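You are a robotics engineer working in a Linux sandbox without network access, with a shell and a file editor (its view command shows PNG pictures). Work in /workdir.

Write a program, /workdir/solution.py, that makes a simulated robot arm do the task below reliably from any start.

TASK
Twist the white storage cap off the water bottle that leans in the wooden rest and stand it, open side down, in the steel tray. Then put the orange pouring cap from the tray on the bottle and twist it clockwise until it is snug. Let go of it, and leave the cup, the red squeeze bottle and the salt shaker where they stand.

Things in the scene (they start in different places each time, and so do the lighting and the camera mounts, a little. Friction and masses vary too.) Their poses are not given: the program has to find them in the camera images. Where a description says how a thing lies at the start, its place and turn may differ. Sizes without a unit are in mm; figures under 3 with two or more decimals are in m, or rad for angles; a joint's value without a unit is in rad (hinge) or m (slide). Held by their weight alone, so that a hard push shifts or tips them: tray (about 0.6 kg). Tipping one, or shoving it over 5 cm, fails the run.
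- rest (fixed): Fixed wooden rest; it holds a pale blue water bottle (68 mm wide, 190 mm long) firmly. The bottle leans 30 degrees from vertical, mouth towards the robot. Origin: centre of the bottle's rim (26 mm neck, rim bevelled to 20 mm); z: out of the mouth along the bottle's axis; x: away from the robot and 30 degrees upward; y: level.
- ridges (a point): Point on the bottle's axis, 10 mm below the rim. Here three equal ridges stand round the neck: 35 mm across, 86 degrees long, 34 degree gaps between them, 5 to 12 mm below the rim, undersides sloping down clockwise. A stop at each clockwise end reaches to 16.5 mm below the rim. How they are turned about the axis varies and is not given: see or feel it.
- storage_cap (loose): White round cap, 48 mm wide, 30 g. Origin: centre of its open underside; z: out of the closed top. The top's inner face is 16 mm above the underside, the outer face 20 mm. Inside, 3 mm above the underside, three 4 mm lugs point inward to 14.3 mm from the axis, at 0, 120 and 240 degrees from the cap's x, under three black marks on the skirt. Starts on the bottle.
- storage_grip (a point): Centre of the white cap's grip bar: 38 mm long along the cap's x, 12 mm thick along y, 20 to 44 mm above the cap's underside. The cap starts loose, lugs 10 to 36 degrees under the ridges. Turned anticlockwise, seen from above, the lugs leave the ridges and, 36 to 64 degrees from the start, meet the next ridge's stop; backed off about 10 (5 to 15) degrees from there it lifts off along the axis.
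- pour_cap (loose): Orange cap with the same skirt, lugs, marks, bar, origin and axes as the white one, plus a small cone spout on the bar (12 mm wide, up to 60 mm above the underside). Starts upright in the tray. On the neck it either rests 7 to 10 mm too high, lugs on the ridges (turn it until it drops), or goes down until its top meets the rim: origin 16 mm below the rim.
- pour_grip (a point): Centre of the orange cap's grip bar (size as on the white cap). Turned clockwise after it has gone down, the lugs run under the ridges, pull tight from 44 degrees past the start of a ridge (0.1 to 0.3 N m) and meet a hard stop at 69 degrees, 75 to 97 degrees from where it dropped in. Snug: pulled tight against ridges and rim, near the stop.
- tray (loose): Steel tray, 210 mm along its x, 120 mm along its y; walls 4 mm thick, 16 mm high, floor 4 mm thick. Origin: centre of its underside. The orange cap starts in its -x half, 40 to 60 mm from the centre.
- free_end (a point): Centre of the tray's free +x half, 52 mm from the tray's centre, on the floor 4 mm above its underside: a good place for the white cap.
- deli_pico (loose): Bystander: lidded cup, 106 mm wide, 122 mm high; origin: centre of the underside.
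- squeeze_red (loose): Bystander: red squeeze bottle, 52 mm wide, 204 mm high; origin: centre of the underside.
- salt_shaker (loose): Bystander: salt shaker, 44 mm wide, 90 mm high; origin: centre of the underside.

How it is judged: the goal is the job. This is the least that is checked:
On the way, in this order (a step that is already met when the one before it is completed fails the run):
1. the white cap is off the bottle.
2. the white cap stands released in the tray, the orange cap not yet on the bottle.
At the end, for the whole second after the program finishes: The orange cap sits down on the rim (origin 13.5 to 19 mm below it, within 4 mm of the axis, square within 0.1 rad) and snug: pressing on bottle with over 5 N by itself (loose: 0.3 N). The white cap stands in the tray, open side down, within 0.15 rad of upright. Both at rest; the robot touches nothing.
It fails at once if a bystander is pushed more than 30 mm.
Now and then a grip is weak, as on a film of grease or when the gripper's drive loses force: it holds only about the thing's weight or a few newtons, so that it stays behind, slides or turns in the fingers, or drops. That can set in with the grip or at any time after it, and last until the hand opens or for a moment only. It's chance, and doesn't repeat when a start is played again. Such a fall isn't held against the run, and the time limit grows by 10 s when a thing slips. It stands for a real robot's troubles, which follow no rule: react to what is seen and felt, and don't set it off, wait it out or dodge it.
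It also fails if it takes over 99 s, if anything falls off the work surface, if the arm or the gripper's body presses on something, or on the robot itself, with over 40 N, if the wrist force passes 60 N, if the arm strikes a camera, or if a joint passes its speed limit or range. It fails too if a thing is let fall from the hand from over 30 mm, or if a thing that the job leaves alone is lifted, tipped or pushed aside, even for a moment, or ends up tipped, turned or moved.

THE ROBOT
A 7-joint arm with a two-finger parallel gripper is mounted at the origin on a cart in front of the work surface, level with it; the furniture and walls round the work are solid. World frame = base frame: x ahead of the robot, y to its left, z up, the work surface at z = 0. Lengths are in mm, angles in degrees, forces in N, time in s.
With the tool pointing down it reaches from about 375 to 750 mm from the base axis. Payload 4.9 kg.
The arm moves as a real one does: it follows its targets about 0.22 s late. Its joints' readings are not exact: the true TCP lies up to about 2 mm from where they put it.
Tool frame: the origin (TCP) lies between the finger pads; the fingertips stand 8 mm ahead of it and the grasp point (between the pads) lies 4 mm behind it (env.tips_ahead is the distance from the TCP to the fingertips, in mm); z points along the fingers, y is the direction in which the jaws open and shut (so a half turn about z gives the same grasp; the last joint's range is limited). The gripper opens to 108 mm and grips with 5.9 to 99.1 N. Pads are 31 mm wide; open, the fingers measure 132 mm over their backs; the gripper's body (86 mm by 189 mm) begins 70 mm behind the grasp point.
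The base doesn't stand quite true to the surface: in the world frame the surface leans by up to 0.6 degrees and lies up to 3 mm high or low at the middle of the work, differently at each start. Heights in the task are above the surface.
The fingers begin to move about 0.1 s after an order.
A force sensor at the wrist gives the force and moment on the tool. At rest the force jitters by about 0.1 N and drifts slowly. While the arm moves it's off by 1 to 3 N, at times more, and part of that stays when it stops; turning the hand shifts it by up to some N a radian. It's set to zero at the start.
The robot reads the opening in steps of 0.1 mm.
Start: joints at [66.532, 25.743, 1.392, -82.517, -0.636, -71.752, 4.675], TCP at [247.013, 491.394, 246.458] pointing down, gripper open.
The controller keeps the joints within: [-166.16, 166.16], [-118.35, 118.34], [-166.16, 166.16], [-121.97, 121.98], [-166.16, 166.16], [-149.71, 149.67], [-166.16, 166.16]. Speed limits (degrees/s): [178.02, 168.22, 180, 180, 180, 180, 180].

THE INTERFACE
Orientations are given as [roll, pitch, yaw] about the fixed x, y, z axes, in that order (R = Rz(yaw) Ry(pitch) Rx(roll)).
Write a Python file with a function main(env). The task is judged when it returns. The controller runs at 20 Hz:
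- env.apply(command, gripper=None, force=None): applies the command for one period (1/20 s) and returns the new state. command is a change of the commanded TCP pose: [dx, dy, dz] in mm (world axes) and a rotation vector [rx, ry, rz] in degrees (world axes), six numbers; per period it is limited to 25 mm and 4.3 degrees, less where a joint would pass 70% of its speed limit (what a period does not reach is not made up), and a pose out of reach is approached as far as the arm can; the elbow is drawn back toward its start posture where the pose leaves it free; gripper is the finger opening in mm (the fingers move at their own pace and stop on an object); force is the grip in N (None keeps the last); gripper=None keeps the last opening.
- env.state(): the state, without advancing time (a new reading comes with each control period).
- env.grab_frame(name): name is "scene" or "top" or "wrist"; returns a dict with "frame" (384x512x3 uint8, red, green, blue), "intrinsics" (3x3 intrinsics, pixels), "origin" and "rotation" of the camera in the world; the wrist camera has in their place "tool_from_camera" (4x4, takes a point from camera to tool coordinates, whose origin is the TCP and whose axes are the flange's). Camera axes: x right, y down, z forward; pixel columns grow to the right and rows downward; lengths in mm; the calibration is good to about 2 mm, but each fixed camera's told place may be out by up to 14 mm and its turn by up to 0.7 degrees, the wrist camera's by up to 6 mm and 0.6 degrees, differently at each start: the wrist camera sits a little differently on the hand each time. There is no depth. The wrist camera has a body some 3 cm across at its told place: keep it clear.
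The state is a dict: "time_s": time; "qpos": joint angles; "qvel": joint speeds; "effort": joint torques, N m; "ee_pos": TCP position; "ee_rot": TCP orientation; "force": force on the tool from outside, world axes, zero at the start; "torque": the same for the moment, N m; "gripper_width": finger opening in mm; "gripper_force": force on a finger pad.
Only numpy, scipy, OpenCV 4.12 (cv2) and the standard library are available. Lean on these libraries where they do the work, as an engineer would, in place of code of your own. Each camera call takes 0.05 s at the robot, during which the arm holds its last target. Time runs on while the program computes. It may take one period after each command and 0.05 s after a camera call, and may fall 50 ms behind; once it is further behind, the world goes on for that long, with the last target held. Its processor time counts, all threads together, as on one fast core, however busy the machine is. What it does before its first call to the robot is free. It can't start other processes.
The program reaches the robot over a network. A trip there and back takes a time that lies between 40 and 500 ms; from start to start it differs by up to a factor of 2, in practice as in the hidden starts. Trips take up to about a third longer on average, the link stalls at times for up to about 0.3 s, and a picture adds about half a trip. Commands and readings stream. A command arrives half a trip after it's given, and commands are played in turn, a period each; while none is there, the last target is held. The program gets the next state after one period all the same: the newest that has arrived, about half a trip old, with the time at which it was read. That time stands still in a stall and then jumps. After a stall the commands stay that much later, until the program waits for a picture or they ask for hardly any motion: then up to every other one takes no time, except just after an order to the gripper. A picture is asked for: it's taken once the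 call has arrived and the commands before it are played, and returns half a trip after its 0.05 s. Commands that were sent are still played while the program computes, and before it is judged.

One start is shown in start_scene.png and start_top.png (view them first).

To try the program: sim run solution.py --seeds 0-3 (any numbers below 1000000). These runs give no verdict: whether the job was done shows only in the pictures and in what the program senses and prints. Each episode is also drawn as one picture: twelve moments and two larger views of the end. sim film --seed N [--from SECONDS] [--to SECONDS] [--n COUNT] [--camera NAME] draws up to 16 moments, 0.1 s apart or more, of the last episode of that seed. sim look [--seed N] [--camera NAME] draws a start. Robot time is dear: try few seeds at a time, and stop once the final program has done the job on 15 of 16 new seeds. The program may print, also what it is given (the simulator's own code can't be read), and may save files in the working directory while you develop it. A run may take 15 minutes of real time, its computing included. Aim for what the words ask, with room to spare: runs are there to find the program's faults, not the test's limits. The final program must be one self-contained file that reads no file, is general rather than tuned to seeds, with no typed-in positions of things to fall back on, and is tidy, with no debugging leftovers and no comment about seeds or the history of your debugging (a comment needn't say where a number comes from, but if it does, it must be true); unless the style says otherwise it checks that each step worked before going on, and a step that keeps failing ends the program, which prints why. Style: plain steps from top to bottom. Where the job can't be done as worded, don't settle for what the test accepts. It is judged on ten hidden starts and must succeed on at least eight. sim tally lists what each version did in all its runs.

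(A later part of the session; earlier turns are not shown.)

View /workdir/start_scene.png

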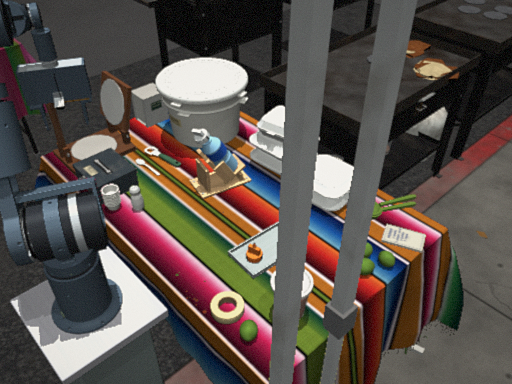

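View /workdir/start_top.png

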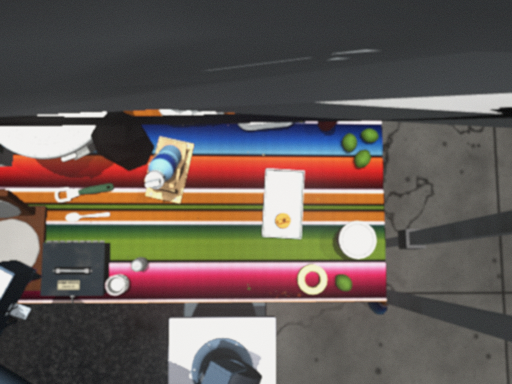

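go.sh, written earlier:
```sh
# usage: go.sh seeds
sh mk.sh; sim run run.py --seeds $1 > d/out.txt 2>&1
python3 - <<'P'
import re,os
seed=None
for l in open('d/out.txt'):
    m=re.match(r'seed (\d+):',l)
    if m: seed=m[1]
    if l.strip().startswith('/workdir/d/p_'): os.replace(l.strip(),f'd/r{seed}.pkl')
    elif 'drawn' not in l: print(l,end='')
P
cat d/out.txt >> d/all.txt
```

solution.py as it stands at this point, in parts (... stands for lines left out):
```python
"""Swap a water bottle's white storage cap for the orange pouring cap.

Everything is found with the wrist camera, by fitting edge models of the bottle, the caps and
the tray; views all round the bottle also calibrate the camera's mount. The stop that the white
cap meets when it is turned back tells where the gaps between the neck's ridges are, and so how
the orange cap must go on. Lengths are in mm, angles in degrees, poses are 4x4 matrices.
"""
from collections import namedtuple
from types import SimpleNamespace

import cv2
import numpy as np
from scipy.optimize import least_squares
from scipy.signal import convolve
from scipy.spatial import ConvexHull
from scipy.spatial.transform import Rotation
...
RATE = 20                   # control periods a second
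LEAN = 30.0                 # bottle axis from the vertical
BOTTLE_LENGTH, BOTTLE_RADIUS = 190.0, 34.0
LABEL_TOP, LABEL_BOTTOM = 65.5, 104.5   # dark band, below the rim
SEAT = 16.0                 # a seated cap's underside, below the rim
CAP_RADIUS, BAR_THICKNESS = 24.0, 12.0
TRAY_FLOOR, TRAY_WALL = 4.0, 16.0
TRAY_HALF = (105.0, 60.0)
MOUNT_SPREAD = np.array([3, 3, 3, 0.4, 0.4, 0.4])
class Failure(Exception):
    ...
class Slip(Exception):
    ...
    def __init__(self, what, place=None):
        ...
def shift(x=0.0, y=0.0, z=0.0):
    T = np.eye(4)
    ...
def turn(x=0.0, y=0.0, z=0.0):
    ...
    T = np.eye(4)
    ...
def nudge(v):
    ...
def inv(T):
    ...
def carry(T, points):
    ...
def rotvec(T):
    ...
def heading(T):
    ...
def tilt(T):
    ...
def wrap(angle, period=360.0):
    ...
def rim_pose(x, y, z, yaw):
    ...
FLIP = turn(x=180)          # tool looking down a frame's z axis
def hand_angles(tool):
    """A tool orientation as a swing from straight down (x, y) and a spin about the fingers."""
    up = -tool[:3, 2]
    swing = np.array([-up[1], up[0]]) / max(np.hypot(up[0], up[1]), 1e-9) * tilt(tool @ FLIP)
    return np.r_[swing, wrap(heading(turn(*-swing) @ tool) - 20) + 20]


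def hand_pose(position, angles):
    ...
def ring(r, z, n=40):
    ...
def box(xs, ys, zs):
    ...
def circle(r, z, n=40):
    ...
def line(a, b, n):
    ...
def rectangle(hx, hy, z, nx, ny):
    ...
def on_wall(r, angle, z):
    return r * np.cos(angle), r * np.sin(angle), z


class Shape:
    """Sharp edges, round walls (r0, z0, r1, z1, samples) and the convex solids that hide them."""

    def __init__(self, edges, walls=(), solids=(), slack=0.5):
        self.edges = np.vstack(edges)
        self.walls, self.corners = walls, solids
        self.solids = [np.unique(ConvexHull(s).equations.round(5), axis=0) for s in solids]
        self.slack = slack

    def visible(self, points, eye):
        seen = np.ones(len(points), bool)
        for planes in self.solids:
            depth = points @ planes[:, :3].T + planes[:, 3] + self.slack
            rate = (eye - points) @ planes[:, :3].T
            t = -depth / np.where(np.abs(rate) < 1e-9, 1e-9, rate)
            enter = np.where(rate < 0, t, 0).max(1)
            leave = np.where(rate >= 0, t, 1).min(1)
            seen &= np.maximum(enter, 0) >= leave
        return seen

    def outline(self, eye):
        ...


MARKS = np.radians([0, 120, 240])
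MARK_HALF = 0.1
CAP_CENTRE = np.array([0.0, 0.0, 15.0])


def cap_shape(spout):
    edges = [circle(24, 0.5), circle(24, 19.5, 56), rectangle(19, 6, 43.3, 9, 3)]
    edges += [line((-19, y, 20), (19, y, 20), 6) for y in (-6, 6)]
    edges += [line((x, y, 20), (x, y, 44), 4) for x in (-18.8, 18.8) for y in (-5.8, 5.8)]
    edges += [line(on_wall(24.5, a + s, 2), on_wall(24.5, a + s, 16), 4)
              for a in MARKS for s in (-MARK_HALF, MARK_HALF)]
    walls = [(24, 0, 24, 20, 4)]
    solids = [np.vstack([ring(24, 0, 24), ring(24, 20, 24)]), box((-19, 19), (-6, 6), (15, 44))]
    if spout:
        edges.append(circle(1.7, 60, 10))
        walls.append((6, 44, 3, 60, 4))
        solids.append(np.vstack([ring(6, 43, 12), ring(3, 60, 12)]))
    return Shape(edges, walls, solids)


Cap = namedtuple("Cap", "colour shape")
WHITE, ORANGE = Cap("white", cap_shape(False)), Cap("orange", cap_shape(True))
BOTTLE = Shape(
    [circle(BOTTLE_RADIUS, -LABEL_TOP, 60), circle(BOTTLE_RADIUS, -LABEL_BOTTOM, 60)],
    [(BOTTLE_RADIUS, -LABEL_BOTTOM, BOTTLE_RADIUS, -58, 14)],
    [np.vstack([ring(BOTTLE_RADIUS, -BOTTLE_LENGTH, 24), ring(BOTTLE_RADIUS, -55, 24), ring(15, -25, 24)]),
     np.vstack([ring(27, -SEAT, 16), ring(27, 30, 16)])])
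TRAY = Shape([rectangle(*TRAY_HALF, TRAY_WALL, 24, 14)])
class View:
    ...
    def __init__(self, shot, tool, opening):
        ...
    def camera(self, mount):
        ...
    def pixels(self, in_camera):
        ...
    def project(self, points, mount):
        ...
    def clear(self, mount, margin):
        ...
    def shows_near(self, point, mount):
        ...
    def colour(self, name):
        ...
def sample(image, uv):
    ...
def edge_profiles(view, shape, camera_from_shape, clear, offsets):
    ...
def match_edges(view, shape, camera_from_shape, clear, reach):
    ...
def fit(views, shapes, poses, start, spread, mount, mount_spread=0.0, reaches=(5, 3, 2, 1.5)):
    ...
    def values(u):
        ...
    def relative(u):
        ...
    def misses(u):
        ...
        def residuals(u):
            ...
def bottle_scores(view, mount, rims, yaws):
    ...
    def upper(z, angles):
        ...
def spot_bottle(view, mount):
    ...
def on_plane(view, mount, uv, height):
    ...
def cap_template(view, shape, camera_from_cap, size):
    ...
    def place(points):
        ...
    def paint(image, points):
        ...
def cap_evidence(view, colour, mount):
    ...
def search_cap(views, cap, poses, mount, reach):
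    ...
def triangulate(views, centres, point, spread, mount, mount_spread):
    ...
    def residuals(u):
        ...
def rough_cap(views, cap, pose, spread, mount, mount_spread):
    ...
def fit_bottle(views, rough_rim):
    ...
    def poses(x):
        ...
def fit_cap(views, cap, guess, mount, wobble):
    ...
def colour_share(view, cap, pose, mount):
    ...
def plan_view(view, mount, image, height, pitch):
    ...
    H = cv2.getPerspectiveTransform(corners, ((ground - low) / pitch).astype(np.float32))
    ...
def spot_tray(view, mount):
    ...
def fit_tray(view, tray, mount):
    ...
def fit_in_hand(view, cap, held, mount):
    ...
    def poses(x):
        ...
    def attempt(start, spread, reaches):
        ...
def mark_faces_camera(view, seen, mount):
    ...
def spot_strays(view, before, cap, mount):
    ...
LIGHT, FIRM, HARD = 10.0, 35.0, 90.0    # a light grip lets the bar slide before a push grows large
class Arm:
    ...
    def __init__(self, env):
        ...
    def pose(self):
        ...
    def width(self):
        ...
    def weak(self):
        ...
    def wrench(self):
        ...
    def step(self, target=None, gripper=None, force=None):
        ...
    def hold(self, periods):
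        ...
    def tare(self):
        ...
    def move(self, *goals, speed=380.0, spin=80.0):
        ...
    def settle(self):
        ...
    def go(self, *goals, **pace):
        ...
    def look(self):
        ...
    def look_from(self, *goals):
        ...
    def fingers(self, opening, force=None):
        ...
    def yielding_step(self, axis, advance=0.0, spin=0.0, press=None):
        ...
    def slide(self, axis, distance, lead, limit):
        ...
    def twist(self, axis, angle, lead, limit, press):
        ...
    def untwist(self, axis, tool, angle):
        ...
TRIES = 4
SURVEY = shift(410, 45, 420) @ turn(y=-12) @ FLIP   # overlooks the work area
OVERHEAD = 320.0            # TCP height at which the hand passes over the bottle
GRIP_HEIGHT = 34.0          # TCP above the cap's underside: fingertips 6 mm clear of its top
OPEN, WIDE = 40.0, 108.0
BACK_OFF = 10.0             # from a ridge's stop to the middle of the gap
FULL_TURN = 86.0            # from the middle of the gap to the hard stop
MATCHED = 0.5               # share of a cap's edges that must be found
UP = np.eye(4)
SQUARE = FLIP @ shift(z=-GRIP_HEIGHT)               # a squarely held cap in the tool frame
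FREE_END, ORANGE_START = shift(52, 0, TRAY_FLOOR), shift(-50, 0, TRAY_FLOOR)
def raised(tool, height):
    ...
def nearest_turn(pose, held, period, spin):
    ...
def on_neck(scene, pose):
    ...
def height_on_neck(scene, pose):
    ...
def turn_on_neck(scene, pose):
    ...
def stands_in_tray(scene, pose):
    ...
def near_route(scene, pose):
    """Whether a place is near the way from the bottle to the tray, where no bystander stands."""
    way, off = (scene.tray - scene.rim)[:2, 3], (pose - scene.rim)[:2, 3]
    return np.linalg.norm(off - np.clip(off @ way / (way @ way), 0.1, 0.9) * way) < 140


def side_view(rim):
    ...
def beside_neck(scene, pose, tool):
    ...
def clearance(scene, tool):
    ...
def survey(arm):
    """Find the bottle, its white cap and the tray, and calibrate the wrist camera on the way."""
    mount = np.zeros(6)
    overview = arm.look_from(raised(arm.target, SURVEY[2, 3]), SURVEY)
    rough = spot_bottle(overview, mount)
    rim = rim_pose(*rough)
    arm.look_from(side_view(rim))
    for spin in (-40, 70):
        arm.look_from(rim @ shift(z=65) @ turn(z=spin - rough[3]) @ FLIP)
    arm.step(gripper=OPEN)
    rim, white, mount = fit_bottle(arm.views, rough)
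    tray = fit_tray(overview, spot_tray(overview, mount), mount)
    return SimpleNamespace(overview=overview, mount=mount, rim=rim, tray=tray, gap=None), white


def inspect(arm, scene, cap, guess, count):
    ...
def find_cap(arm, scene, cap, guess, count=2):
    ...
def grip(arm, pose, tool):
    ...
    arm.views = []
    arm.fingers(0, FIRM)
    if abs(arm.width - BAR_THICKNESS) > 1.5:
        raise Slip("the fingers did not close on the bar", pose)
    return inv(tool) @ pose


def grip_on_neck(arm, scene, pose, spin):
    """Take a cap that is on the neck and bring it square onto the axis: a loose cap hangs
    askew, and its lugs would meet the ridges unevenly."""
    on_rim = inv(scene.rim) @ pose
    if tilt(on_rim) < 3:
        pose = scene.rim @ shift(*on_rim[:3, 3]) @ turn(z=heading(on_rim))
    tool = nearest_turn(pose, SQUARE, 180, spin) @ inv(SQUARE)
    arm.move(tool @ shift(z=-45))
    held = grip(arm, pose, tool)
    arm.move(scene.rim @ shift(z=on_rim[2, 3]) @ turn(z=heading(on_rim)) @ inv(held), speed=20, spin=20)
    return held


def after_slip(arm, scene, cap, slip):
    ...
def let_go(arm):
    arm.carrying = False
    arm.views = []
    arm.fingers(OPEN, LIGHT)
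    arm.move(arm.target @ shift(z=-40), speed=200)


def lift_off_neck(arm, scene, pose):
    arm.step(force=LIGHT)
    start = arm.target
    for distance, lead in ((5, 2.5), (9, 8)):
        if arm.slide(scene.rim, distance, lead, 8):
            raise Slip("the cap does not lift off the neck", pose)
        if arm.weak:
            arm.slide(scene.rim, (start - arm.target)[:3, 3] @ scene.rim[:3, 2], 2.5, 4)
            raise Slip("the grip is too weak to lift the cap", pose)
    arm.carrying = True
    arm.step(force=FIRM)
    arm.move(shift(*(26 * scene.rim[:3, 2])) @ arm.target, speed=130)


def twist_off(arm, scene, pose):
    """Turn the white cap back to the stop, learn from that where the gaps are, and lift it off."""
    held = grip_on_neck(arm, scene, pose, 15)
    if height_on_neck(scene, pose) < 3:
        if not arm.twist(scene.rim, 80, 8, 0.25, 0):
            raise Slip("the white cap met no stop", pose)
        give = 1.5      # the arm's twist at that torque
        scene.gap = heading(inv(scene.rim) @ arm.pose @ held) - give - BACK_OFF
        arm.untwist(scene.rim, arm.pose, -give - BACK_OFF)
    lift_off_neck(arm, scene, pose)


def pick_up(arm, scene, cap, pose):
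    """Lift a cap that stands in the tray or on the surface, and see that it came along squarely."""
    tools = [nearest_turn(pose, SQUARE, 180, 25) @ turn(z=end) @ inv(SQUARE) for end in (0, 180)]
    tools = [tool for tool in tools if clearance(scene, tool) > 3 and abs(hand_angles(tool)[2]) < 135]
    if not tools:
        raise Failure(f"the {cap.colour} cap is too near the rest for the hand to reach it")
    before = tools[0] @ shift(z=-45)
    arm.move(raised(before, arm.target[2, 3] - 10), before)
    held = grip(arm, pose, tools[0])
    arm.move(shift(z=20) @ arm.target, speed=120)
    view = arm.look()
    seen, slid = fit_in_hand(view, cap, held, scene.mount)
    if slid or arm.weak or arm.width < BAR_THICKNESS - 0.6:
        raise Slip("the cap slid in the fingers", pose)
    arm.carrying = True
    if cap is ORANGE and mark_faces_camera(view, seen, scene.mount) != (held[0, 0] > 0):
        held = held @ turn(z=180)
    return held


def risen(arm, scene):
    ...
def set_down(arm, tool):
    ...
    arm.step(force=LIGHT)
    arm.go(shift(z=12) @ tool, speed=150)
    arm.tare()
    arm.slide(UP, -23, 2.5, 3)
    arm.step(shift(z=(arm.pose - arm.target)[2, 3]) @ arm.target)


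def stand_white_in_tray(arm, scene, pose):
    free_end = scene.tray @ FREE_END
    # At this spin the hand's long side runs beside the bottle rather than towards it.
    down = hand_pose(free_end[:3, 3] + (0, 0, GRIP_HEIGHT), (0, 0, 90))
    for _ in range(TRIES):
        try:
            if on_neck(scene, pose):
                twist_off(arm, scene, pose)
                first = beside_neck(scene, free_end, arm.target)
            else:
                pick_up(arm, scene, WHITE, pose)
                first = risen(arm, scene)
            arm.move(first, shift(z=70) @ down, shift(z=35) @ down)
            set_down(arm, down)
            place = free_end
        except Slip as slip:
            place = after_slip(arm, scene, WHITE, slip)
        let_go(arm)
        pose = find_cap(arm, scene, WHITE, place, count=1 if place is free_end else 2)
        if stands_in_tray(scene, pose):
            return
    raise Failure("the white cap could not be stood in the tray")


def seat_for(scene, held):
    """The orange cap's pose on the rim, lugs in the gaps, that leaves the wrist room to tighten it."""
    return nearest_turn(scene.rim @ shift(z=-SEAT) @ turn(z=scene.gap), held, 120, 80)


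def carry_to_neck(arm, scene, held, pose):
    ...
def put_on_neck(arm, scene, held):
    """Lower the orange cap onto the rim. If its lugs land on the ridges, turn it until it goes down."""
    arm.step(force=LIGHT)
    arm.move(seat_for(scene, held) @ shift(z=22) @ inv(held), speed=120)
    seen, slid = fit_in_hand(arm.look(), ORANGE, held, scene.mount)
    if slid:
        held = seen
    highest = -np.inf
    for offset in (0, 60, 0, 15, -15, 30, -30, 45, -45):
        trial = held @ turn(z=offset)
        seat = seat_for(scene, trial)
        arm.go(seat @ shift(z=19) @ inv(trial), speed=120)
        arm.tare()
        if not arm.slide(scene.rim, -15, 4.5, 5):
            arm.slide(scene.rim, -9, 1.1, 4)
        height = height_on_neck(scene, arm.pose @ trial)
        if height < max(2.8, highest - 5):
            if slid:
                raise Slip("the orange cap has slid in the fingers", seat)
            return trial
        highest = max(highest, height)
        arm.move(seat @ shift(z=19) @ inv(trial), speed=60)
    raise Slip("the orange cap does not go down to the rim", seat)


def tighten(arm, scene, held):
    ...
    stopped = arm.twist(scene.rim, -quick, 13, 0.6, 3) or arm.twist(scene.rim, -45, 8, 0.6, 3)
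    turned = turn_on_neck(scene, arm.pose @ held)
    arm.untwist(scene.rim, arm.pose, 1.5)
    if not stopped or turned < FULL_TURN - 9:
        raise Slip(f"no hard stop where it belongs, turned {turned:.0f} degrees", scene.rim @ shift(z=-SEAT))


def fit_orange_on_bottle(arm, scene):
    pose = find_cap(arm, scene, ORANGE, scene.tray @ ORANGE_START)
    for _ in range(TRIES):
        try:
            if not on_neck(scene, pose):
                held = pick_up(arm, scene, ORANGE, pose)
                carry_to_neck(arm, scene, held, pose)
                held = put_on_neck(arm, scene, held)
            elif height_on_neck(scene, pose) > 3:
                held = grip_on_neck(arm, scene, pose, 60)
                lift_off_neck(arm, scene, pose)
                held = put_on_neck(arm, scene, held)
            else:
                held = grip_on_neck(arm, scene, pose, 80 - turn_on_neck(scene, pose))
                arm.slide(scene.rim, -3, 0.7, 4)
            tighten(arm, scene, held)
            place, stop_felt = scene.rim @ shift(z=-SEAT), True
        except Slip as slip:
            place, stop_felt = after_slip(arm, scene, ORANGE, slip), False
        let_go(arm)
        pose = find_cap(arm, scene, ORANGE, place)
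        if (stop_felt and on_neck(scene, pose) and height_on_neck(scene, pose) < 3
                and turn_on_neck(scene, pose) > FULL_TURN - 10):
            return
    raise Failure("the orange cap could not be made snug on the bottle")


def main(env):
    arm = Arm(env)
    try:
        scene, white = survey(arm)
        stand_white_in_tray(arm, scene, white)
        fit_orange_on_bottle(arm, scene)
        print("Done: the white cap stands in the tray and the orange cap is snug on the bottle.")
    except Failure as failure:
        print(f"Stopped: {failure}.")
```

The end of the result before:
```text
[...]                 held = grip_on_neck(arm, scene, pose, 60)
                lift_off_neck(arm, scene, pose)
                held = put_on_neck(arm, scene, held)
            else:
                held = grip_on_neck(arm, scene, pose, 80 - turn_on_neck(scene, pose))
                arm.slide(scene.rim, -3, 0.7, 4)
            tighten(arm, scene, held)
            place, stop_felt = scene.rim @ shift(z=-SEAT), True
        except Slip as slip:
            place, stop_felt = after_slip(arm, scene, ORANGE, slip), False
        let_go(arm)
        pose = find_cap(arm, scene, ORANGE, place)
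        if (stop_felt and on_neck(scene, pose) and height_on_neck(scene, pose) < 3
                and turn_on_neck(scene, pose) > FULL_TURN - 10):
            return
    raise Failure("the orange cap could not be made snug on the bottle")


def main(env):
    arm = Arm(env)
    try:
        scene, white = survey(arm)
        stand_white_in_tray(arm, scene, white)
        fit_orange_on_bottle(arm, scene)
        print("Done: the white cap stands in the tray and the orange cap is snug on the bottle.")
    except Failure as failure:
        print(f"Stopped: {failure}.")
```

```bash
cd /workdir; python3 - <<'E'
s=open('p1_vis.py').read()
s=s.replace("wrap(heading(turn(*-swing) @ tool) - 20) + 20]","wrap(heading(turn(*-swing) @ tool) - 45) + 45]")
s=s.replace('''and a spin about the fingers."""''','''and a spin about the fingers.
    The spin wraps where the last joint cannot go, so interpolating it turns the right way round."""''')
a=s.index("def cap_shape");b=s.index("    if spout:")
s=s[:a]+'''def cap_shape(spout):
    """Skirt with three marks, grip bar and, on the pouring cap, the spout."""
    r = CAP_RADIUS
    edges = [circle(r, 0.5), circle(r, 19.5, 56), rectangle(19, 6, 43.3, 9, 3)]
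    edges += [line((-19, y, 20), (19, y, 20), 6) for y in (-6, 6)]
    edges += [line((x, y, 20), (x, y, 44), 4) for x in (-18.8, 18.8) for y in (-5.8, 5.8)]
    edges += [line(on_wall(r + 0.5, a + s, 2), on_wall(r + 0.5, a + s, 16), 4)
              for a in MARKS for s in (-MARK_HALF, MARK_HALF)]
    walls = [(r, 0, r, 20, 4)]
    solids = [np.vstack([ring(r, 0, 24), ring(r, 20, 24)]), box((-19, 19), (-6, 6), (15, 44))]
'''+s[b:]
s=s.replace("solids=(), slack=0.5):","solids=()):").replace("        self.slack = slack\n","").replace("+ self.slack","+ 0.5    # solids shrunk a little")
open('p1_vis.py','w').write(s)
s=open('p3_job.py').read()
s=s.replace('''    return SimpleNamespace(overview=overview, mount=mount, rim=rim, tray=tray, gap=None), white
''','''    scene = SimpleNamespace(overview=overview, mount=mount, rim=rim, tray=tray)
    # The gaps' angle about the neck, as a cap's heading: a guess until the stop has been felt.
    scene.gap = heading(inv(rim) @ white) + 40
    # The hand's spin over the neck at which the last joint is in the middle of its range.
    scene.mid_spin = hand_angles(arm.pose)[2] + arm.state["qpos"][6]
    return scene, white
''')
s=s.replace('''def grip_on_neck(arm, scene, pose, spin):
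    """Take a cap that is on the neck and bring it square onto the axis: a loose cap hangs
    askew, and its lugs would meet the ridges unevenly."""''','''def grip_on_neck(arm, scene, pose, to_turn):
    """Take a cap that is on the neck, leaving the wrist room to turn it by to_turn, and bring it
    square onto the axis: a loose cap hangs askew, and its lugs would meet the ridges unevenly."""''')
s=s.replace("SQUARE, 180, spin) @ inv(SQUARE)\n    arm.move(tool","SQUARE, 180, scene.mid_spin - to_turn / 2) @ inv(SQUARE)\n    arm.move(tool")
s=s.replace("grip_on_neck(arm, scene, pose, 15)","grip_on_neck(arm, scene, pose, 70)").replace("grip_on_neck(arm, scene, pose, 60)","grip_on_neck(arm, scene, pose, 0)").replace("pose, 80 - turn_on_neck(scene, pose))","pose, turn_on_neck(scene, pose) - FULL_TURN)")
s=s.replace("held, 120, 80)","held, 120, scene.mid_spin + 25)")
s=s.replace("abs(hand_angles(tool)[2]) < 135","abs(hand_angles(tool)[2]) < 125")
s=s.replace('"""Whether a place is near the way from the bottle to the tray, where no bystander stands."""','"""Whether a place is near the way from the bottle to the tray; a fallen cap is sought only there."""')
s=s.replace('''def fit_orange_on_bottle(arm, scene):
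''','''def fit_orange_on_bottle(arm, scene):
    """Put the orange cap on and tighten it; after a slip, carry on from wherever it is found."""
''').replace('''def stand_white_in_tray(arm, scene, pose):
''','''def stand_white_in_tray(arm, scene, pose):
    """Take the white cap off and stand it in the tray; after a slip, carry on from wherever it is found."""
''').replace('''def lift_off_neck(arm, scene, pose):
''','''def lift_off_neck(arm, scene, pose):
    """Draw the cap up the axis, gently while its lugs pass between the ridges."""
''')
s=s.replace('''        if stands_in_tray(scene, pose):
''','''        if stands_in_tray(scene, pose):
            x, y, _ = (inv(scene.tray) @ pose)[:3, 3]
            print(f"The white cap stands in the tray at ({x:.0f}, {y:.0f}) mm, {tilt(pose):.0f} degrees off upright.")
''').replace('''FULL_TURN - 10):
            return''','''FULL_TURN - 10):
            print(f"The orange cap is at the hard stop, turned {turn_on_neck(scene, pose):.0f} degrees, "
                  f"{SEAT - height_on_neck(scene, pose):.1f} mm below the rim.")
            return''').replace('''        print("Done: the white cap stands in the tray and the orange cap is snug on the bottle.")
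''','')
s=s.replace('''    highest = -np.inf
''','''    highest = -np.inf       # a cap that gets 5 mm deeper than in another try has also gone down
''')
open('p3_job.py','w').write(s)
E
cat > build.py <<'E'
import re
head=open('solution.py').read().split('from collections')[0]
s=head+''.join(open(f).read() for f in ('p1_vis.py','p2_arm.py','p3_job.py'))
s=re.sub(r'def note\(.*?\n\n\n','',s,flags=re.S)
s=re.sub(r'def where\(.*?\n\n\n','',s,flags=re.S)
s=re.sub(r'^ *(note\(|where\(|SCORES).*\n','',s,flags=re.M)
open('solution.py','w').write(s)
E
python3 build.py; sed -n 368,760p solution.py; HOOK=drop.py sh go.sh 21-23 | grep -v -e 'score' -e printed -e start -e mark -e gripped -e lifted
```

```text
            return np.r_[rims[j], yaws[i]]
    raise Failure("the bottle with its white cap is not in sight")


def on_plane(view, mount, uv, height):
    """World points at the given height that the pixels look at."""
    camera = view.camera(mount)
    rays = np.c_[(uv - view.K[:2, 2]) / np.diag(view.K)[:2], np.ones(len(uv))] @ camera[:3, :3].T
    return camera[:3, 3] + rays * ((height - camera[2, 3]) / rays[:, 2:])


def cap_template(view, shape, camera_from_cap, size):
    """The cap drawn about the pixel of its centre: silhouette, black marks and edge directions."""
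    centre = view.pixels(carry(camera_from_cap, CAP_CENTRE))
    eye = inv(camera_from_cap)[:3, 3]

    def place(points):
        return view.pixels(carry(camera_from_cap, points)) - centre + size

    def paint(image, points):
        cv2.fillConvexPoly(image, cv2.convexHull((place(points) * 16).astype(np.int32)), 1, cv2.LINE_8, 4)

    body, marks = np.zeros((2, 2 * size + 1, 2 * size + 1), np.uint8)
    for solid in shape.corners:
        paint(body, solid)
    for a in MARKS:
        if eye[0] * np.cos(a) + eye[1] * np.sin(a) > CAP_RADIUS:
            paint(marks, np.array([on_wall(CAP_RADIUS, a + s, z) for s in (-0.07, 0.07) for z in (3, 15)]))
    template = np.dstack([body * (1 - marks), marks, np.zeros(body.shape + (2,))]).astype(np.float32)
    template *= (np.linalg.norm(eye) / view.K[0, 0]) ** 2
    samples = shape.outline(eye)
    uv = place(samples[:, :3])
    along = place(samples[:, :3] + samples[:, 3:]) - uv
    double = 2 * np.arctan2(along[:, 1], along[:, 0])
    col, row = np.clip(np.round(uv), 0, 2 * size).astype(int).T
    template[row, col, 2:] = -10 * np.c_[np.cos(double), np.sin(double)]
    return template


def cap_evidence(view, colour, mount):
    """The picture's counterpart of cap_template. Edge directions are held as doubled angles."""
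    value = view.hsv[..., 2].astype(np.float32)
    around = cv2.morphologyEx(value, cv2.MORPH_CLOSE, np.ones((11, 11), np.uint8))
    dark = np.clip(2 * (around - value) / (around + 20), 0, 1)
    gx, gy = (cv2.Sobel(view.tone, -1, *order, scale=1 / 8) for order in ((1, 0), (0, 1)))
    xx, yy, xy = ((a * b).sum(2) for a, b in ((gx, gx), (gy, gy), (gx, gy)))
    edges = cv2.GaussianBlur(np.dstack([xx - yy, 2 * xy]) / (xx + yy + 0.002)[..., None], (0, 0), 0.7)
    return np.dstack([2 * view.colour(colour) - 1, 8 * (dark - 0.15), edges]) * view.clear(mount, 2)[..., None]


def search_cap(views, cap, poses, mount, reach):
    """Slide each candidate pose's template over each view, up to reach pixels.
    Returns the best candidate and its centre pixel in each view."""
    scores, centres = np.zeros(len(poses)), np.zeros((len(poses), len(views), 2))
    for j, view in enumerate(views):
        from_world = inv(view.camera(mount))
        in_camera = carry(from_world @ poses[0], CAP_CENTRE)
        size = int(46 * view.K[0, 0] / in_camera[2])
        middle = np.round(view.pixels(in_camera))
        span = 2 * (size + reach) + 1
        window = cv2.warpAffine(cap_evidence(view, cap.colour, mount),
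                                np.c_[np.eye(2), size + reach - middle], (span, span))
        for i, pose in enumerate(poses):
            template = cap_template(view, cap.shape, from_world @ pose, size)
            _, score, _, at = cv2.minMaxLoc(cv2.matchTemplate(window, template, cv2.TM_CCORR))
            scores[i] += score
            centres[i, j] = middle + at - reach
    best = scores.argmax()
    return poses[best], centres[best]


def triangulate(views, centres, point, spread, mount, mount_spread):
    """The world point, and the camera mount, that explain one pixel in each view."""
    def residuals(u):
        p, m = point + u[:3] * spread, mount + u[3:] * mount_spread
        return np.r_[np.ravel([view.project(p, m) for view in views] - centres), u]

    u = least_squares(residuals, np.zeros(9), method="lm").x
    return point + u[:3] * spread, mount + u[3:] * mount_spread


def rough_cap(views, cap, pose, spread, mount, mount_spread):
    """From a cap's rough place and axis to its place and turn, near enough for the edge fit."""
    for step, reach in ((30, 32), (6, 6)):
        poses = [pose @ turn(z=spin) for spin in range(0, 360, step)]
        pose, centres = search_cap(views, cap, poses, mount, reach)
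        before = carry(pose, CAP_CENTRE)
        after, mount = triangulate(views, centres, before, spread, mount, mount_spread)
        pose = shift(*(after - before)) @ pose
    return pose, mount


def fit_bottle(views, rough_rim):
    """The rim's pose, the white cap's pose and the camera mount, from views all round the cap."""
    cap, mount = rough_cap(views, WHITE, rim_pose(*rough_rim) @ shift(z=-SEAT),
                           20, np.zeros(6), MOUNT_SPREAD)

    def poses(x):
        rim = rim_pose(*x[:4]) @ turn(y=x[4])
        return [rim, rim @ shift(x[5], x[6], -SEAT) @ turn(z=x[7])]

    centre, yaws = (cap @ shift(z=SEAT))[:3, 3], rough_rim[3] + np.arange(-20, 21)
    yaw = yaws[sum(bottle_scores(view, mount, centre[None], yaws) for view in views[:2]).argmax()]
    start = np.r_[centre, yaw, 0, 0, 0, heading(inv(rim_pose(*centre, yaw)) @ cap)]
    x, mount, share = fit(views, [BOTTLE, WHITE.shape], poses, start, [10, 10, 10, 10, 0.3, 1.5, 1.5, 10],
                          mount, MOUNT_SPREAD, (8, 5, 3, 2, 1.5))
    if share.min() < 0.45:
        raise Failure("the bottle and its white cap do not match the pictures")
    return *poses(x), mount


def fit_cap(views, cap, guess, mount, wobble):
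    """A cap's pose near a guess whose turn need not be known, and the share of its edges found."""
    pose, _ = rough_cap(views, cap, guess, 10, mount, 0.0)
    x, _, share = fit(views, [cap.shape], lambda x: [pose @ nudge(x)], np.zeros(6),
                      [5, 5, 5, wobble, wobble, 10], mount)
    return pose @ nudge(x), share[0]


def colour_share(view, cap, pose, mount):
    """How much of the top of a cap at this pose shows the cap's colour."""
    return sample(view.colour(cap.colour), view.project(carry(pose, ring(17, 20, 12)), mount)).mean()


def plan_view(view, mount, image, height, pitch):
    """An image laid out on a level plane, with the matrix from its pixels to world x, y."""
    rows, cols = image.shape[:2]
    corners = np.array([(0, 0), (cols, 0), (cols, rows), (0, rows)], np.float32)
    ground = on_plane(view, mount, corners, height)[:, :2]
    low = ground.min(0)
    size = np.ceil((ground.max(0) - low) / pitch).astype(int)
    H = cv2.getPerspectiveTransform(corners, ((ground - low) / pitch).astype(np.float32))
    return cv2.warpPerspective(image, H, tuple(size)), np.c_[np.eye(2) * pitch, low]


def spot_tray(view, mount):
    """Rough pose of the tray: a grey rectangle with the orange cap in its -x half."""
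    pitch = 4.0
    grey, to_world = plan_view(view, mount, view.colour("grey"), TRAY_WALL, pitch)
    orange, _ = plan_view(view, mount, view.colour("orange"), TRAY_WALL, pitch)
    y, x = np.mgrid[-36:37, -36:37] * pitch
    best = (0, None)
    for yaw in range(0, 360, 4):
        c, s = np.cos(np.radians(yaw)), np.sin(np.radians(yaw))
        along, across = c * x + s * y, c * y - s * x
        out = np.maximum(abs(along) - TRAY_HALF[0], abs(across) - TRAY_HALF[1])
        floor, band = out < 0, (out > 2) & (out < 16)
        spot = np.hypot(along + 50, across) < 24
        score = (cv2.filter2D(grey, -1, floor / floor.sum() - band / band.sum())
                 + cv2.filter2D(orange, -1, 0.2 * spot / spot.sum()))
        _, top, _, at = cv2.minMaxLoc(score)
        if top > best[0]:
            best = (top, shift(*to_world @ np.r_[at, 1]) @ turn(z=yaw))
    if best[0] < 0.55:
        raise Failure("the tray with the orange cap is not in sight")
    return best[1]


def fit_tray(view, tray, mount):
    x, _, _ = fit([view], [TRAY], lambda x: [tray @ shift(x[0], x[1]) @ turn(z=x[2])],
                  np.zeros(3), [10, 10, 5], mount, reaches=(10, 5, 3))
    return tray @ shift(x[0], x[1]) @ turn(z=x[2])


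def fit_in_hand(view, cap, held, mount):
    """Check a held cap against its expected pose in the tool frame. Returns the pose in which
    it is seen and whether it has slid; between flat pads it can only shift and pitch."""
    def poses(x):
        return [view.tool @ shift(*x[:3]) @ turn(y=x[3]) @ held]

    def attempt(start, spread, reaches):
        x, _, share = fit([view], [cap.shape], poses, np.array(start, float), spread, mount, reaches=reaches)
        return share[0], x

    share, x = attempt((0, 0, 0, 0), [1, 0.5, 1.5, 1], (3, 2, 1.5))
    if share > 0.6:
        return inv(view.tool) @ poses(x)[0], False
    moved, y = max((attempt((dx, 0, dz, pitch), [3, 0.5, 3, 5], (6, 3, 1.5))
                    for dx in (-5, 0, 5) for dz in (2, 9) for pitch in (-12, 0, 12)), key=lambda found: found[0])
    if share > 0.35 and moved < share + 0.2:
        return inv(view.tool) @ poses(x)[0], False
    return inv(view.tool) @ poses(y)[0], True


def mark_faces_camera(view, seen, mount):
    """Whether the held orange cap's skirt has a mark under the camera's end of the bar."""
    front = 0.0 if seen[0, 0] > 0 else np.pi
    skirt = np.array([[on_wall(CAP_RADIUS, front + a, z) for z in range(7, 16, 2)]
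                      for a in (0, -0.05, 0.05, -0.3, 0.3)])
    rgb = sample(view.rgb.astype(np.float32), view.project(carry(view.tool @ seen, skirt), mount)).mean(1)
    redness = (rgb[:, 0] - rgb[:, 2]) / (rgb[:, 0] + 30)
    return redness[:3].min() < 0.6 * redness[3:].mean()


def spot_strays(view, before, cap, mount):
    """Places on the work surface where something of the cap's colour has appeared, best first."""
    pitch = 3.0
    changed = np.abs(view.tone - before.tone).max(2) > 0.07
    found = view.colour(cap.colour) * changed * view.clear(mount, 2)
    plan, to_world = plan_view(view, mount, found, CAP_CENTRE[2], pitch)
    radius = np.hypot(*np.mgrid[-14:15, -14:15]) * pitch
    disc, band = radius < CAP_RADIUS - 2, (radius > CAP_RADIUS + 6) & (radius < CAP_RADIUS + 18)
    score = cv2.filter2D(plan, -1, disc / disc.sum() - band / band.sum())
    places = []
    for _ in range(3):
        _, top, _, at = cv2.minMaxLoc(score)
        if top > 0.2:
            places.append(shift(*to_world @ np.r_[at, 1], TRAY_FLOOR / 2))
        cv2.circle(score, at, 12, 0, -1)
    return places


# ---------------------------------------------------------------- the arm

LIGHT, FIRM, HARD = 10.0, 35.0, 90.0    # a light grip lets the bar slide before a push grows large


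class Arm:
    """Keeps track of the commanded tool pose and moves it smoothly."""

    def __init__(self, env):
        self.env = env
        self.state = env.state()
        self.target = self.pose
        self.bias = np.zeros(6)
        self.grip, self.ordered = FIRM, None
        self.carrying = False
        self.views = []             # pictures taken since the hand last held something

    @property
    def pose(self):
        T = shift(*self.state["ee_pos"])
        T[:3, :3] = Rotation.from_euler("xyz", self.state["ee_rot"], degrees=True).as_matrix()
        return T

    @property
    def width(self):
        return self.state["gripper_width"]

    @property
    def weak(self):
        """Whether the pads press with less than even a light grip."""
        return self.state["gripper_force"] < 0.6 * LIGHT

    @property
    def wrench(self):
        return np.r_[self.state["force"], self.state["torque"]] - self.bias

    def step(self, target=None, gripper=None, force=None):
        target = self.target if target is None else target
        command = np.r_[target[:3, 3] - self.target[:3, 3], rotvec(target @ inv(self.target))]
        self.grip = self.grip if force is None else force
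        # A carried cap is squeezed harder for as long as the fingers' drive falls short.
        short = self.ordered == HARD and self.state["gripper_force"] < 0.8 * HARD
        order = HARD if self.carrying and (self.weak or short) else self.grip
        self.state = self.env.apply(command, gripper=gripper, force=None if order == self.ordered else order)
        self.ordered = order
        self.target = target
        if self.carrying and self.width < BAR_THICKNESS - 4:
            self.carrying = False
            raise Slip("the cap has left the fingers")

    def hold(self, periods):
        for _ in range(periods):
            self.step()

    def tare(self):
        readings = []
        for _ in range(3):
            self.step()
            readings.append(self.wrench)
        self.bias = self.bias + np.mean(readings, axis=0)

    def move(self, *goals, speed=380.0, spin=80.0):
        """Straight moves through the goals, with a gentle start and end and rounded corners."""
        knots = np.array([np.r_[T[:3, 3], hand_angles(T)] for T in (self.target, *goals)])
        steps = []
        for leg in np.diff(knots, axis=0):
            periods = int(RATE * max(np.linalg.norm(leg[:3]) / speed, np.linalg.norm(leg[3:]) / spin)) + 1
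            steps += [leg / periods] * periods
        for point in knots[0] + np.cumsum(convolve(steps, np.full((6, 1), 1 / 6)), axis=0):
            self.step(hand_pose(point[:3], point[3:]))

    def settle(self):
        """Wait until fresh readings show the arm at rest."""
        begun, calm = self.state["time_s"], 0
        for _ in range(3 * RATE):
            before, then = self.pose, self.state["time_s"]
            self.step()
            now = self.state["time_s"]
            if now > then:
                change, left = inv(before) @ self.pose, inv(self.target) @ self.pose
                still = np.linalg.norm(change[:3, 3]) < 0.12 and np.linalg.norm(rotvec(change)) < 0.05
                there = np.linalg.norm(left[:3, 3]) < 0.8 and np.linalg.norm(rotvec(left)) < 0.3
                calm = calm + 1 if still else 0
                if calm and there or calm > 3 and now > begun + 0.7:
                    return

    def go(self, *goals, **pace):
        """Move through free space and come to rest, making up what the controller left out."""
        for _ in range(3):
            self.move(*goals, **pace)
            self.settle()
            goals = goals[-1:]
            left = inv(goals[0]) @ self.pose
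            if np.linalg.norm(left[:3, 3]) < 1 and np.linalg.norm(rotvec(left)) < 0.4:
                return
            self.hold(4)
            self.target = self.pose
        raise Failure("the arm cannot reach a pose that it needs")

    def look(self):
        shot = self.env.grab_frame("wrist")
        self.step()
        self.views.append(View(shot, self.pose, self.width))
        return self.views[-1]

    def look_from(self, *goals):
        self.go(*goals)
        view = self.look()
        self.target = self.pose     # at rest by now: drop what is left of any offset
        return view

    def fingers(self, opening, force=None):
        """Order the fingers and wait until they stand still."""
        self.step(gripper=opening, force=force)
        start, begun, calm = self.width, self.state["time_s"], 0
        for _ in range(3 * RATE):
            before, then = self.width, self.state["time_s"]
            self.step()
            if self.state["time_s"] > then:
                calm = calm + 1 if abs(self.width - before) < 0.15 else 0
                if calm >= 2 and (abs(self.width - start) > 1 or self.state["time_s"] > begun + 0.7):
                    return

    def yielding_step(self, axis, advance=0.0, spin=0.0, press=None):
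        """One period along and about the z of the frame `axis`, giving way to side forces;
        with press given, also holding that force along the axis."""
        force = self.wrench[:3] @ axis[:3, :3]
        side = np.linalg.norm(force[:2])
        give = np.r_[force[:2] * 0.3 * np.clip(side - 2, 0, 10) / max(side, 1e-6), 0] / RATE
        if press is not None:
            give[2] = 0.03 * np.clip(force[2] - press, -15, 30) / RATE
        target = turn(*(spin * axis[:3, 2])) @ self.target
        target[:3, 3] = self.target[:3, 3] + axis[:3, :3] @ (give + (0, 0, advance))
        self.step(target)

    def slide(self, axis, distance, lead, limit):
        """Move along the axis until the force against the move passes limit (then True).
        The target never runs more than lead ahead of the reading, which bounds the overshoot."""
        way = np.sign(distance) * axis[:3, 2]
        left = abs(distance)
        for _ in range(int(RATE * (2 + abs(distance) / lead))):
            ahead = (self.target - self.pose)[:3, 3] @ way
            if -self.wrench[:3] @ way > limit:
                return True
            if left < 1e-6:
                return False
            advance = np.clip(min(lead - ahead, lead / 6), 0, left)
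            self.yielding_step(axis, advance=np.sign(distance) * advance)
            left -= advance
        return True

    def twist(self, axis, angle, lead, limit, press):
        """Turn about the axis until the torque against the turn passes limit (then True).
        As in slide, lead bounds the overshoot."""
        way, width = np.sign(angle), self.width
        left = abs(angle)
        for _ in range(int(RATE * (2 + abs(angle) / lead))):
            ahead = way * rotvec(self.target @ inv(self.pose)) @ axis[:3, 2]
            if -way * self.wrench[3:] @ axis[:3, 2] > limit:
                return True
            if self.weak or self.width > width + 1.2:
                raise Slip("the grip is too weak to turn the cap", axis @ shift(z=-SEAT))
            if left < 1e-6:
                break
            spin = np.clip(min(lead - ahead, lead / 7), 0, left)
            self.yielding_step(axis, spin=way * spin, press=press)
            left -= spin
        return False

    def untwist(self, axis, tool, angle):
        """Turn the target to angle past the given tool pose, and let the arm catch up."""
        spin = rotvec(tool @ inv(self.target)) @ axis[:3, 2] + angle
        for _ in range(6):
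            self.yielding_step(axis, spin=spin / 6, press=0)
        for _ in range(2 * RATE):
            if abs(rotvec(self.target @ inv(self.pose)) @ axis[:3, 2]) < 2.5:
                break
            self.yielding_step(axis, press=0)


# ---------------------------------------------------------------- the job
seed 21: ran (53.63 s, 3.84 s of it while the program computed)
  peaks (forces smoothed over 0.04 s; joint_speed as a share of its limit): {'wrist_N': 8.79, 'joint_speed': 0.67}
    bottle [509.22 128.1  218.78 -14.44  -0.27  -2.77   0.47 -62.54] [-1.3   2.12 -0.33 -0.07 -0.12  0.15] [0.9 0.8]
    tray [ 528.31 -247.34    0.  ] 8.47 12.43
    stop 20.98 [  0.32   0.14 -15.83] -14.4 [ 1.31 -0.16 -0.85] -0.6 11.86 35.03 -92.6
    DROP w 24.8 0.71 [ 562.82 -136.15  166.13]
    25.6 s, white cap: the cap has left the fingers.
    strays [ 536.95 -213.26  -13.82    0.14] [478.47 -99.31   5.01   0.57]
    inspect white 2 [474.79 -94.63   4.77] 5.39 -48.29 0.41 35.67
    WHITE FAILED the white cap is neither on the bottle nor upright on the work surface
    inspect orange 2 [ 474.34 -261.65    8.54] 0.1 -18.83 0.84 41.59
    in hand [-0.   -0.36 -0.45 -0.12] 0.78
    DROP o 47.5 0.44 [499.49 -31.09 232.29]
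    48.2 s, orange cap: the cap has left the fingers.
    strays [500.62  36.77   7.24   0.49] [510.82 223.38   8.69   0.32] [510.8  -43.59   0.59   0.21]
    Stopped: the orange cap is neither on the bottle nor upright on the work surface.
    q range [ -23.04   -2.83  -22.91 -120.68  -36.31  -94.65 -121.58] [ 66.53  46.28   5.45 -61.93   7.03 -32.04  94.76]
seed 22: ran (96.08 s, 5.26 s of it while the program computed)
  peaks (forces smoothed over 0.04 s; joint_speed as a share of its limit): {'wrist_N': 18.58, 'joint_speed': 0.67}
    bottle [467.32  85.01 213.92   7.3   -0.22  -1.55  -0.     3.69] [-0.94 -0.59 -2.77  0.1  -0.18  0.37] [0.83 0.83]
    tray [ 543.16 -230.69    0.  ] 12.07 12.74
    18.5 s, white cap: the grip is too weak to turn the cap.
    inspect white 2 [473.57  85.48 200.37] 30.81 20.78 0.87 26.52
    31.4 s, white cap: the grip is too weak to turn the cap.
    inspect white 2 [473.89  85.19 200.25] 31.09 21.02 0.92 37.86
    stop 47.24 [  0.09   0.47 -14.78] 66.97 [-0.49  2.99  0.1 ] -0.36 11.86 35.01 -53.79
    DROP w 50.9 0.67 [ 556.45 -125.18  176.08]
    51.7 s, white cap: the cap has left the fingers.
    strays [ 616.53 -179.28   -5.26    0.29] [ 508.61 -106.77    1.52    0.67]
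    inspect white 2 [ 507.53 -105.17   -0.54] 0.05 44.13 0.84 62.97
    in hand [-0.42 -0.12 -0.59  0.06] 0.75
    touch 73.56 [ 0.19 -0.11 -0.3 ] [ 0.02  0.7   3.85  0.15  0.13 -0.02]
    inspect white 1 [ 593.75 -219.93    2.48] 0.72 89.44 0.79 76.49
    The white cap stands in the tray at (52, -0) mm, 1 degrees off upright.
    inspect orange 2 [ 492.54 -252.52    2.37] 0.79 83.73 0.76 78.66
    in hand [-0.39  0.04 -0.56 -0.34] 0.78
    DROP o 83.5 0.55 [484.32 -92.51 213.27]
    84.2 s, orange cap: the cap has left the fingers.
    strays [457.66  -0.61   1.79   0.78]
    inspect orange 2 [456.45   0.43  -0.98] 2.62 17.62 0.79 94.23
    final [-126.76  -82.51 -174.86] 32.84 43.26
    Stopped: the orange cap is too near the rest for the hand to reach it.
    WEAK [(18.5, 3.1), (18.6, 2.6), (18.6, 2.5), (18.7, 2.5), (18.7, 2.5), (31.2, 6.2), (31.2, 1.0), (31.3, 0.7), (31.3, 0.7), (31.4, 0.7), (31.4, 0.7), (31.5, 0.7), (31.5, 0.7), (31.6, 0.7)]
    q range [ -23.81   -6.53  -77.01 -121.86  -25.83  -93.85 -112.94] [104.93  47.13  12.25 -61.51  21.55 -20.79  82.98]
seed 23: ran (55.45 s, 3.93 s of it while the program computed)
  peaks (forces smoothed over 0.04 s; joint_speed as a share of its limit): {'wrist_N': 8.47, 'joint_speed': 0.65}
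    bottle [536.56 201.77 219.54 -13.84  -0.51  -2.91  -0.17 -58.44] [-0.98 -0.81  2.64  0.36 -0.19  0.09] [0.91 0.75]
    tray [ 515.5  -209.96    0.  ] -4.71 10.36
    stop 20.08 [  0.03  -0.23 -15.92] -3.24 [-1.16 -0.92  0.14] -0.28 11.86 35.01 -100.32
    DROP w 24.4 0.77 [ 562.44 -122.57  152.43]
    25.2 s, white cap: the cap has left the fingers.
    strays [ 596.09 -179.01   -3.07    0.27] [531.28 -69.07   2.28   0.51] [ 604.61 -196.89  -18.45    0.24]
    inspect white 2 [525.43 -70.67   7.18] 3.63 -3.86 0.4 35.65
    WHITE FAILED the white cap is neither on the bottle nor upright on the work surface
    inspect orange 2 [ 467.6  -195.16    7.44] 1.74 37.0 0.76 43.51
    in hand [-0.71 -0.13 -0.95 -0.37] 0.75
    DROP o 49.4 0.2 [522.04 129.59 265.61]
    50.0 s, orange cap: the cap has left the fingers.
    strays [519.3   86.92   0.48   0.43] [ 509.04 -117.41    0.01    0.38] [ 452.41 -109.53    6.77    0.31]
    Stopped: the orange cap is neither on the bottle nor upright on the work surface.
    q range [ -27.25   -2.38  -22.84 -115.61  -37.85  -93.89 -120.99] [ 66.53  45.06   4.81 -65.17   7.94 -36.16  97.39]
3 run
```

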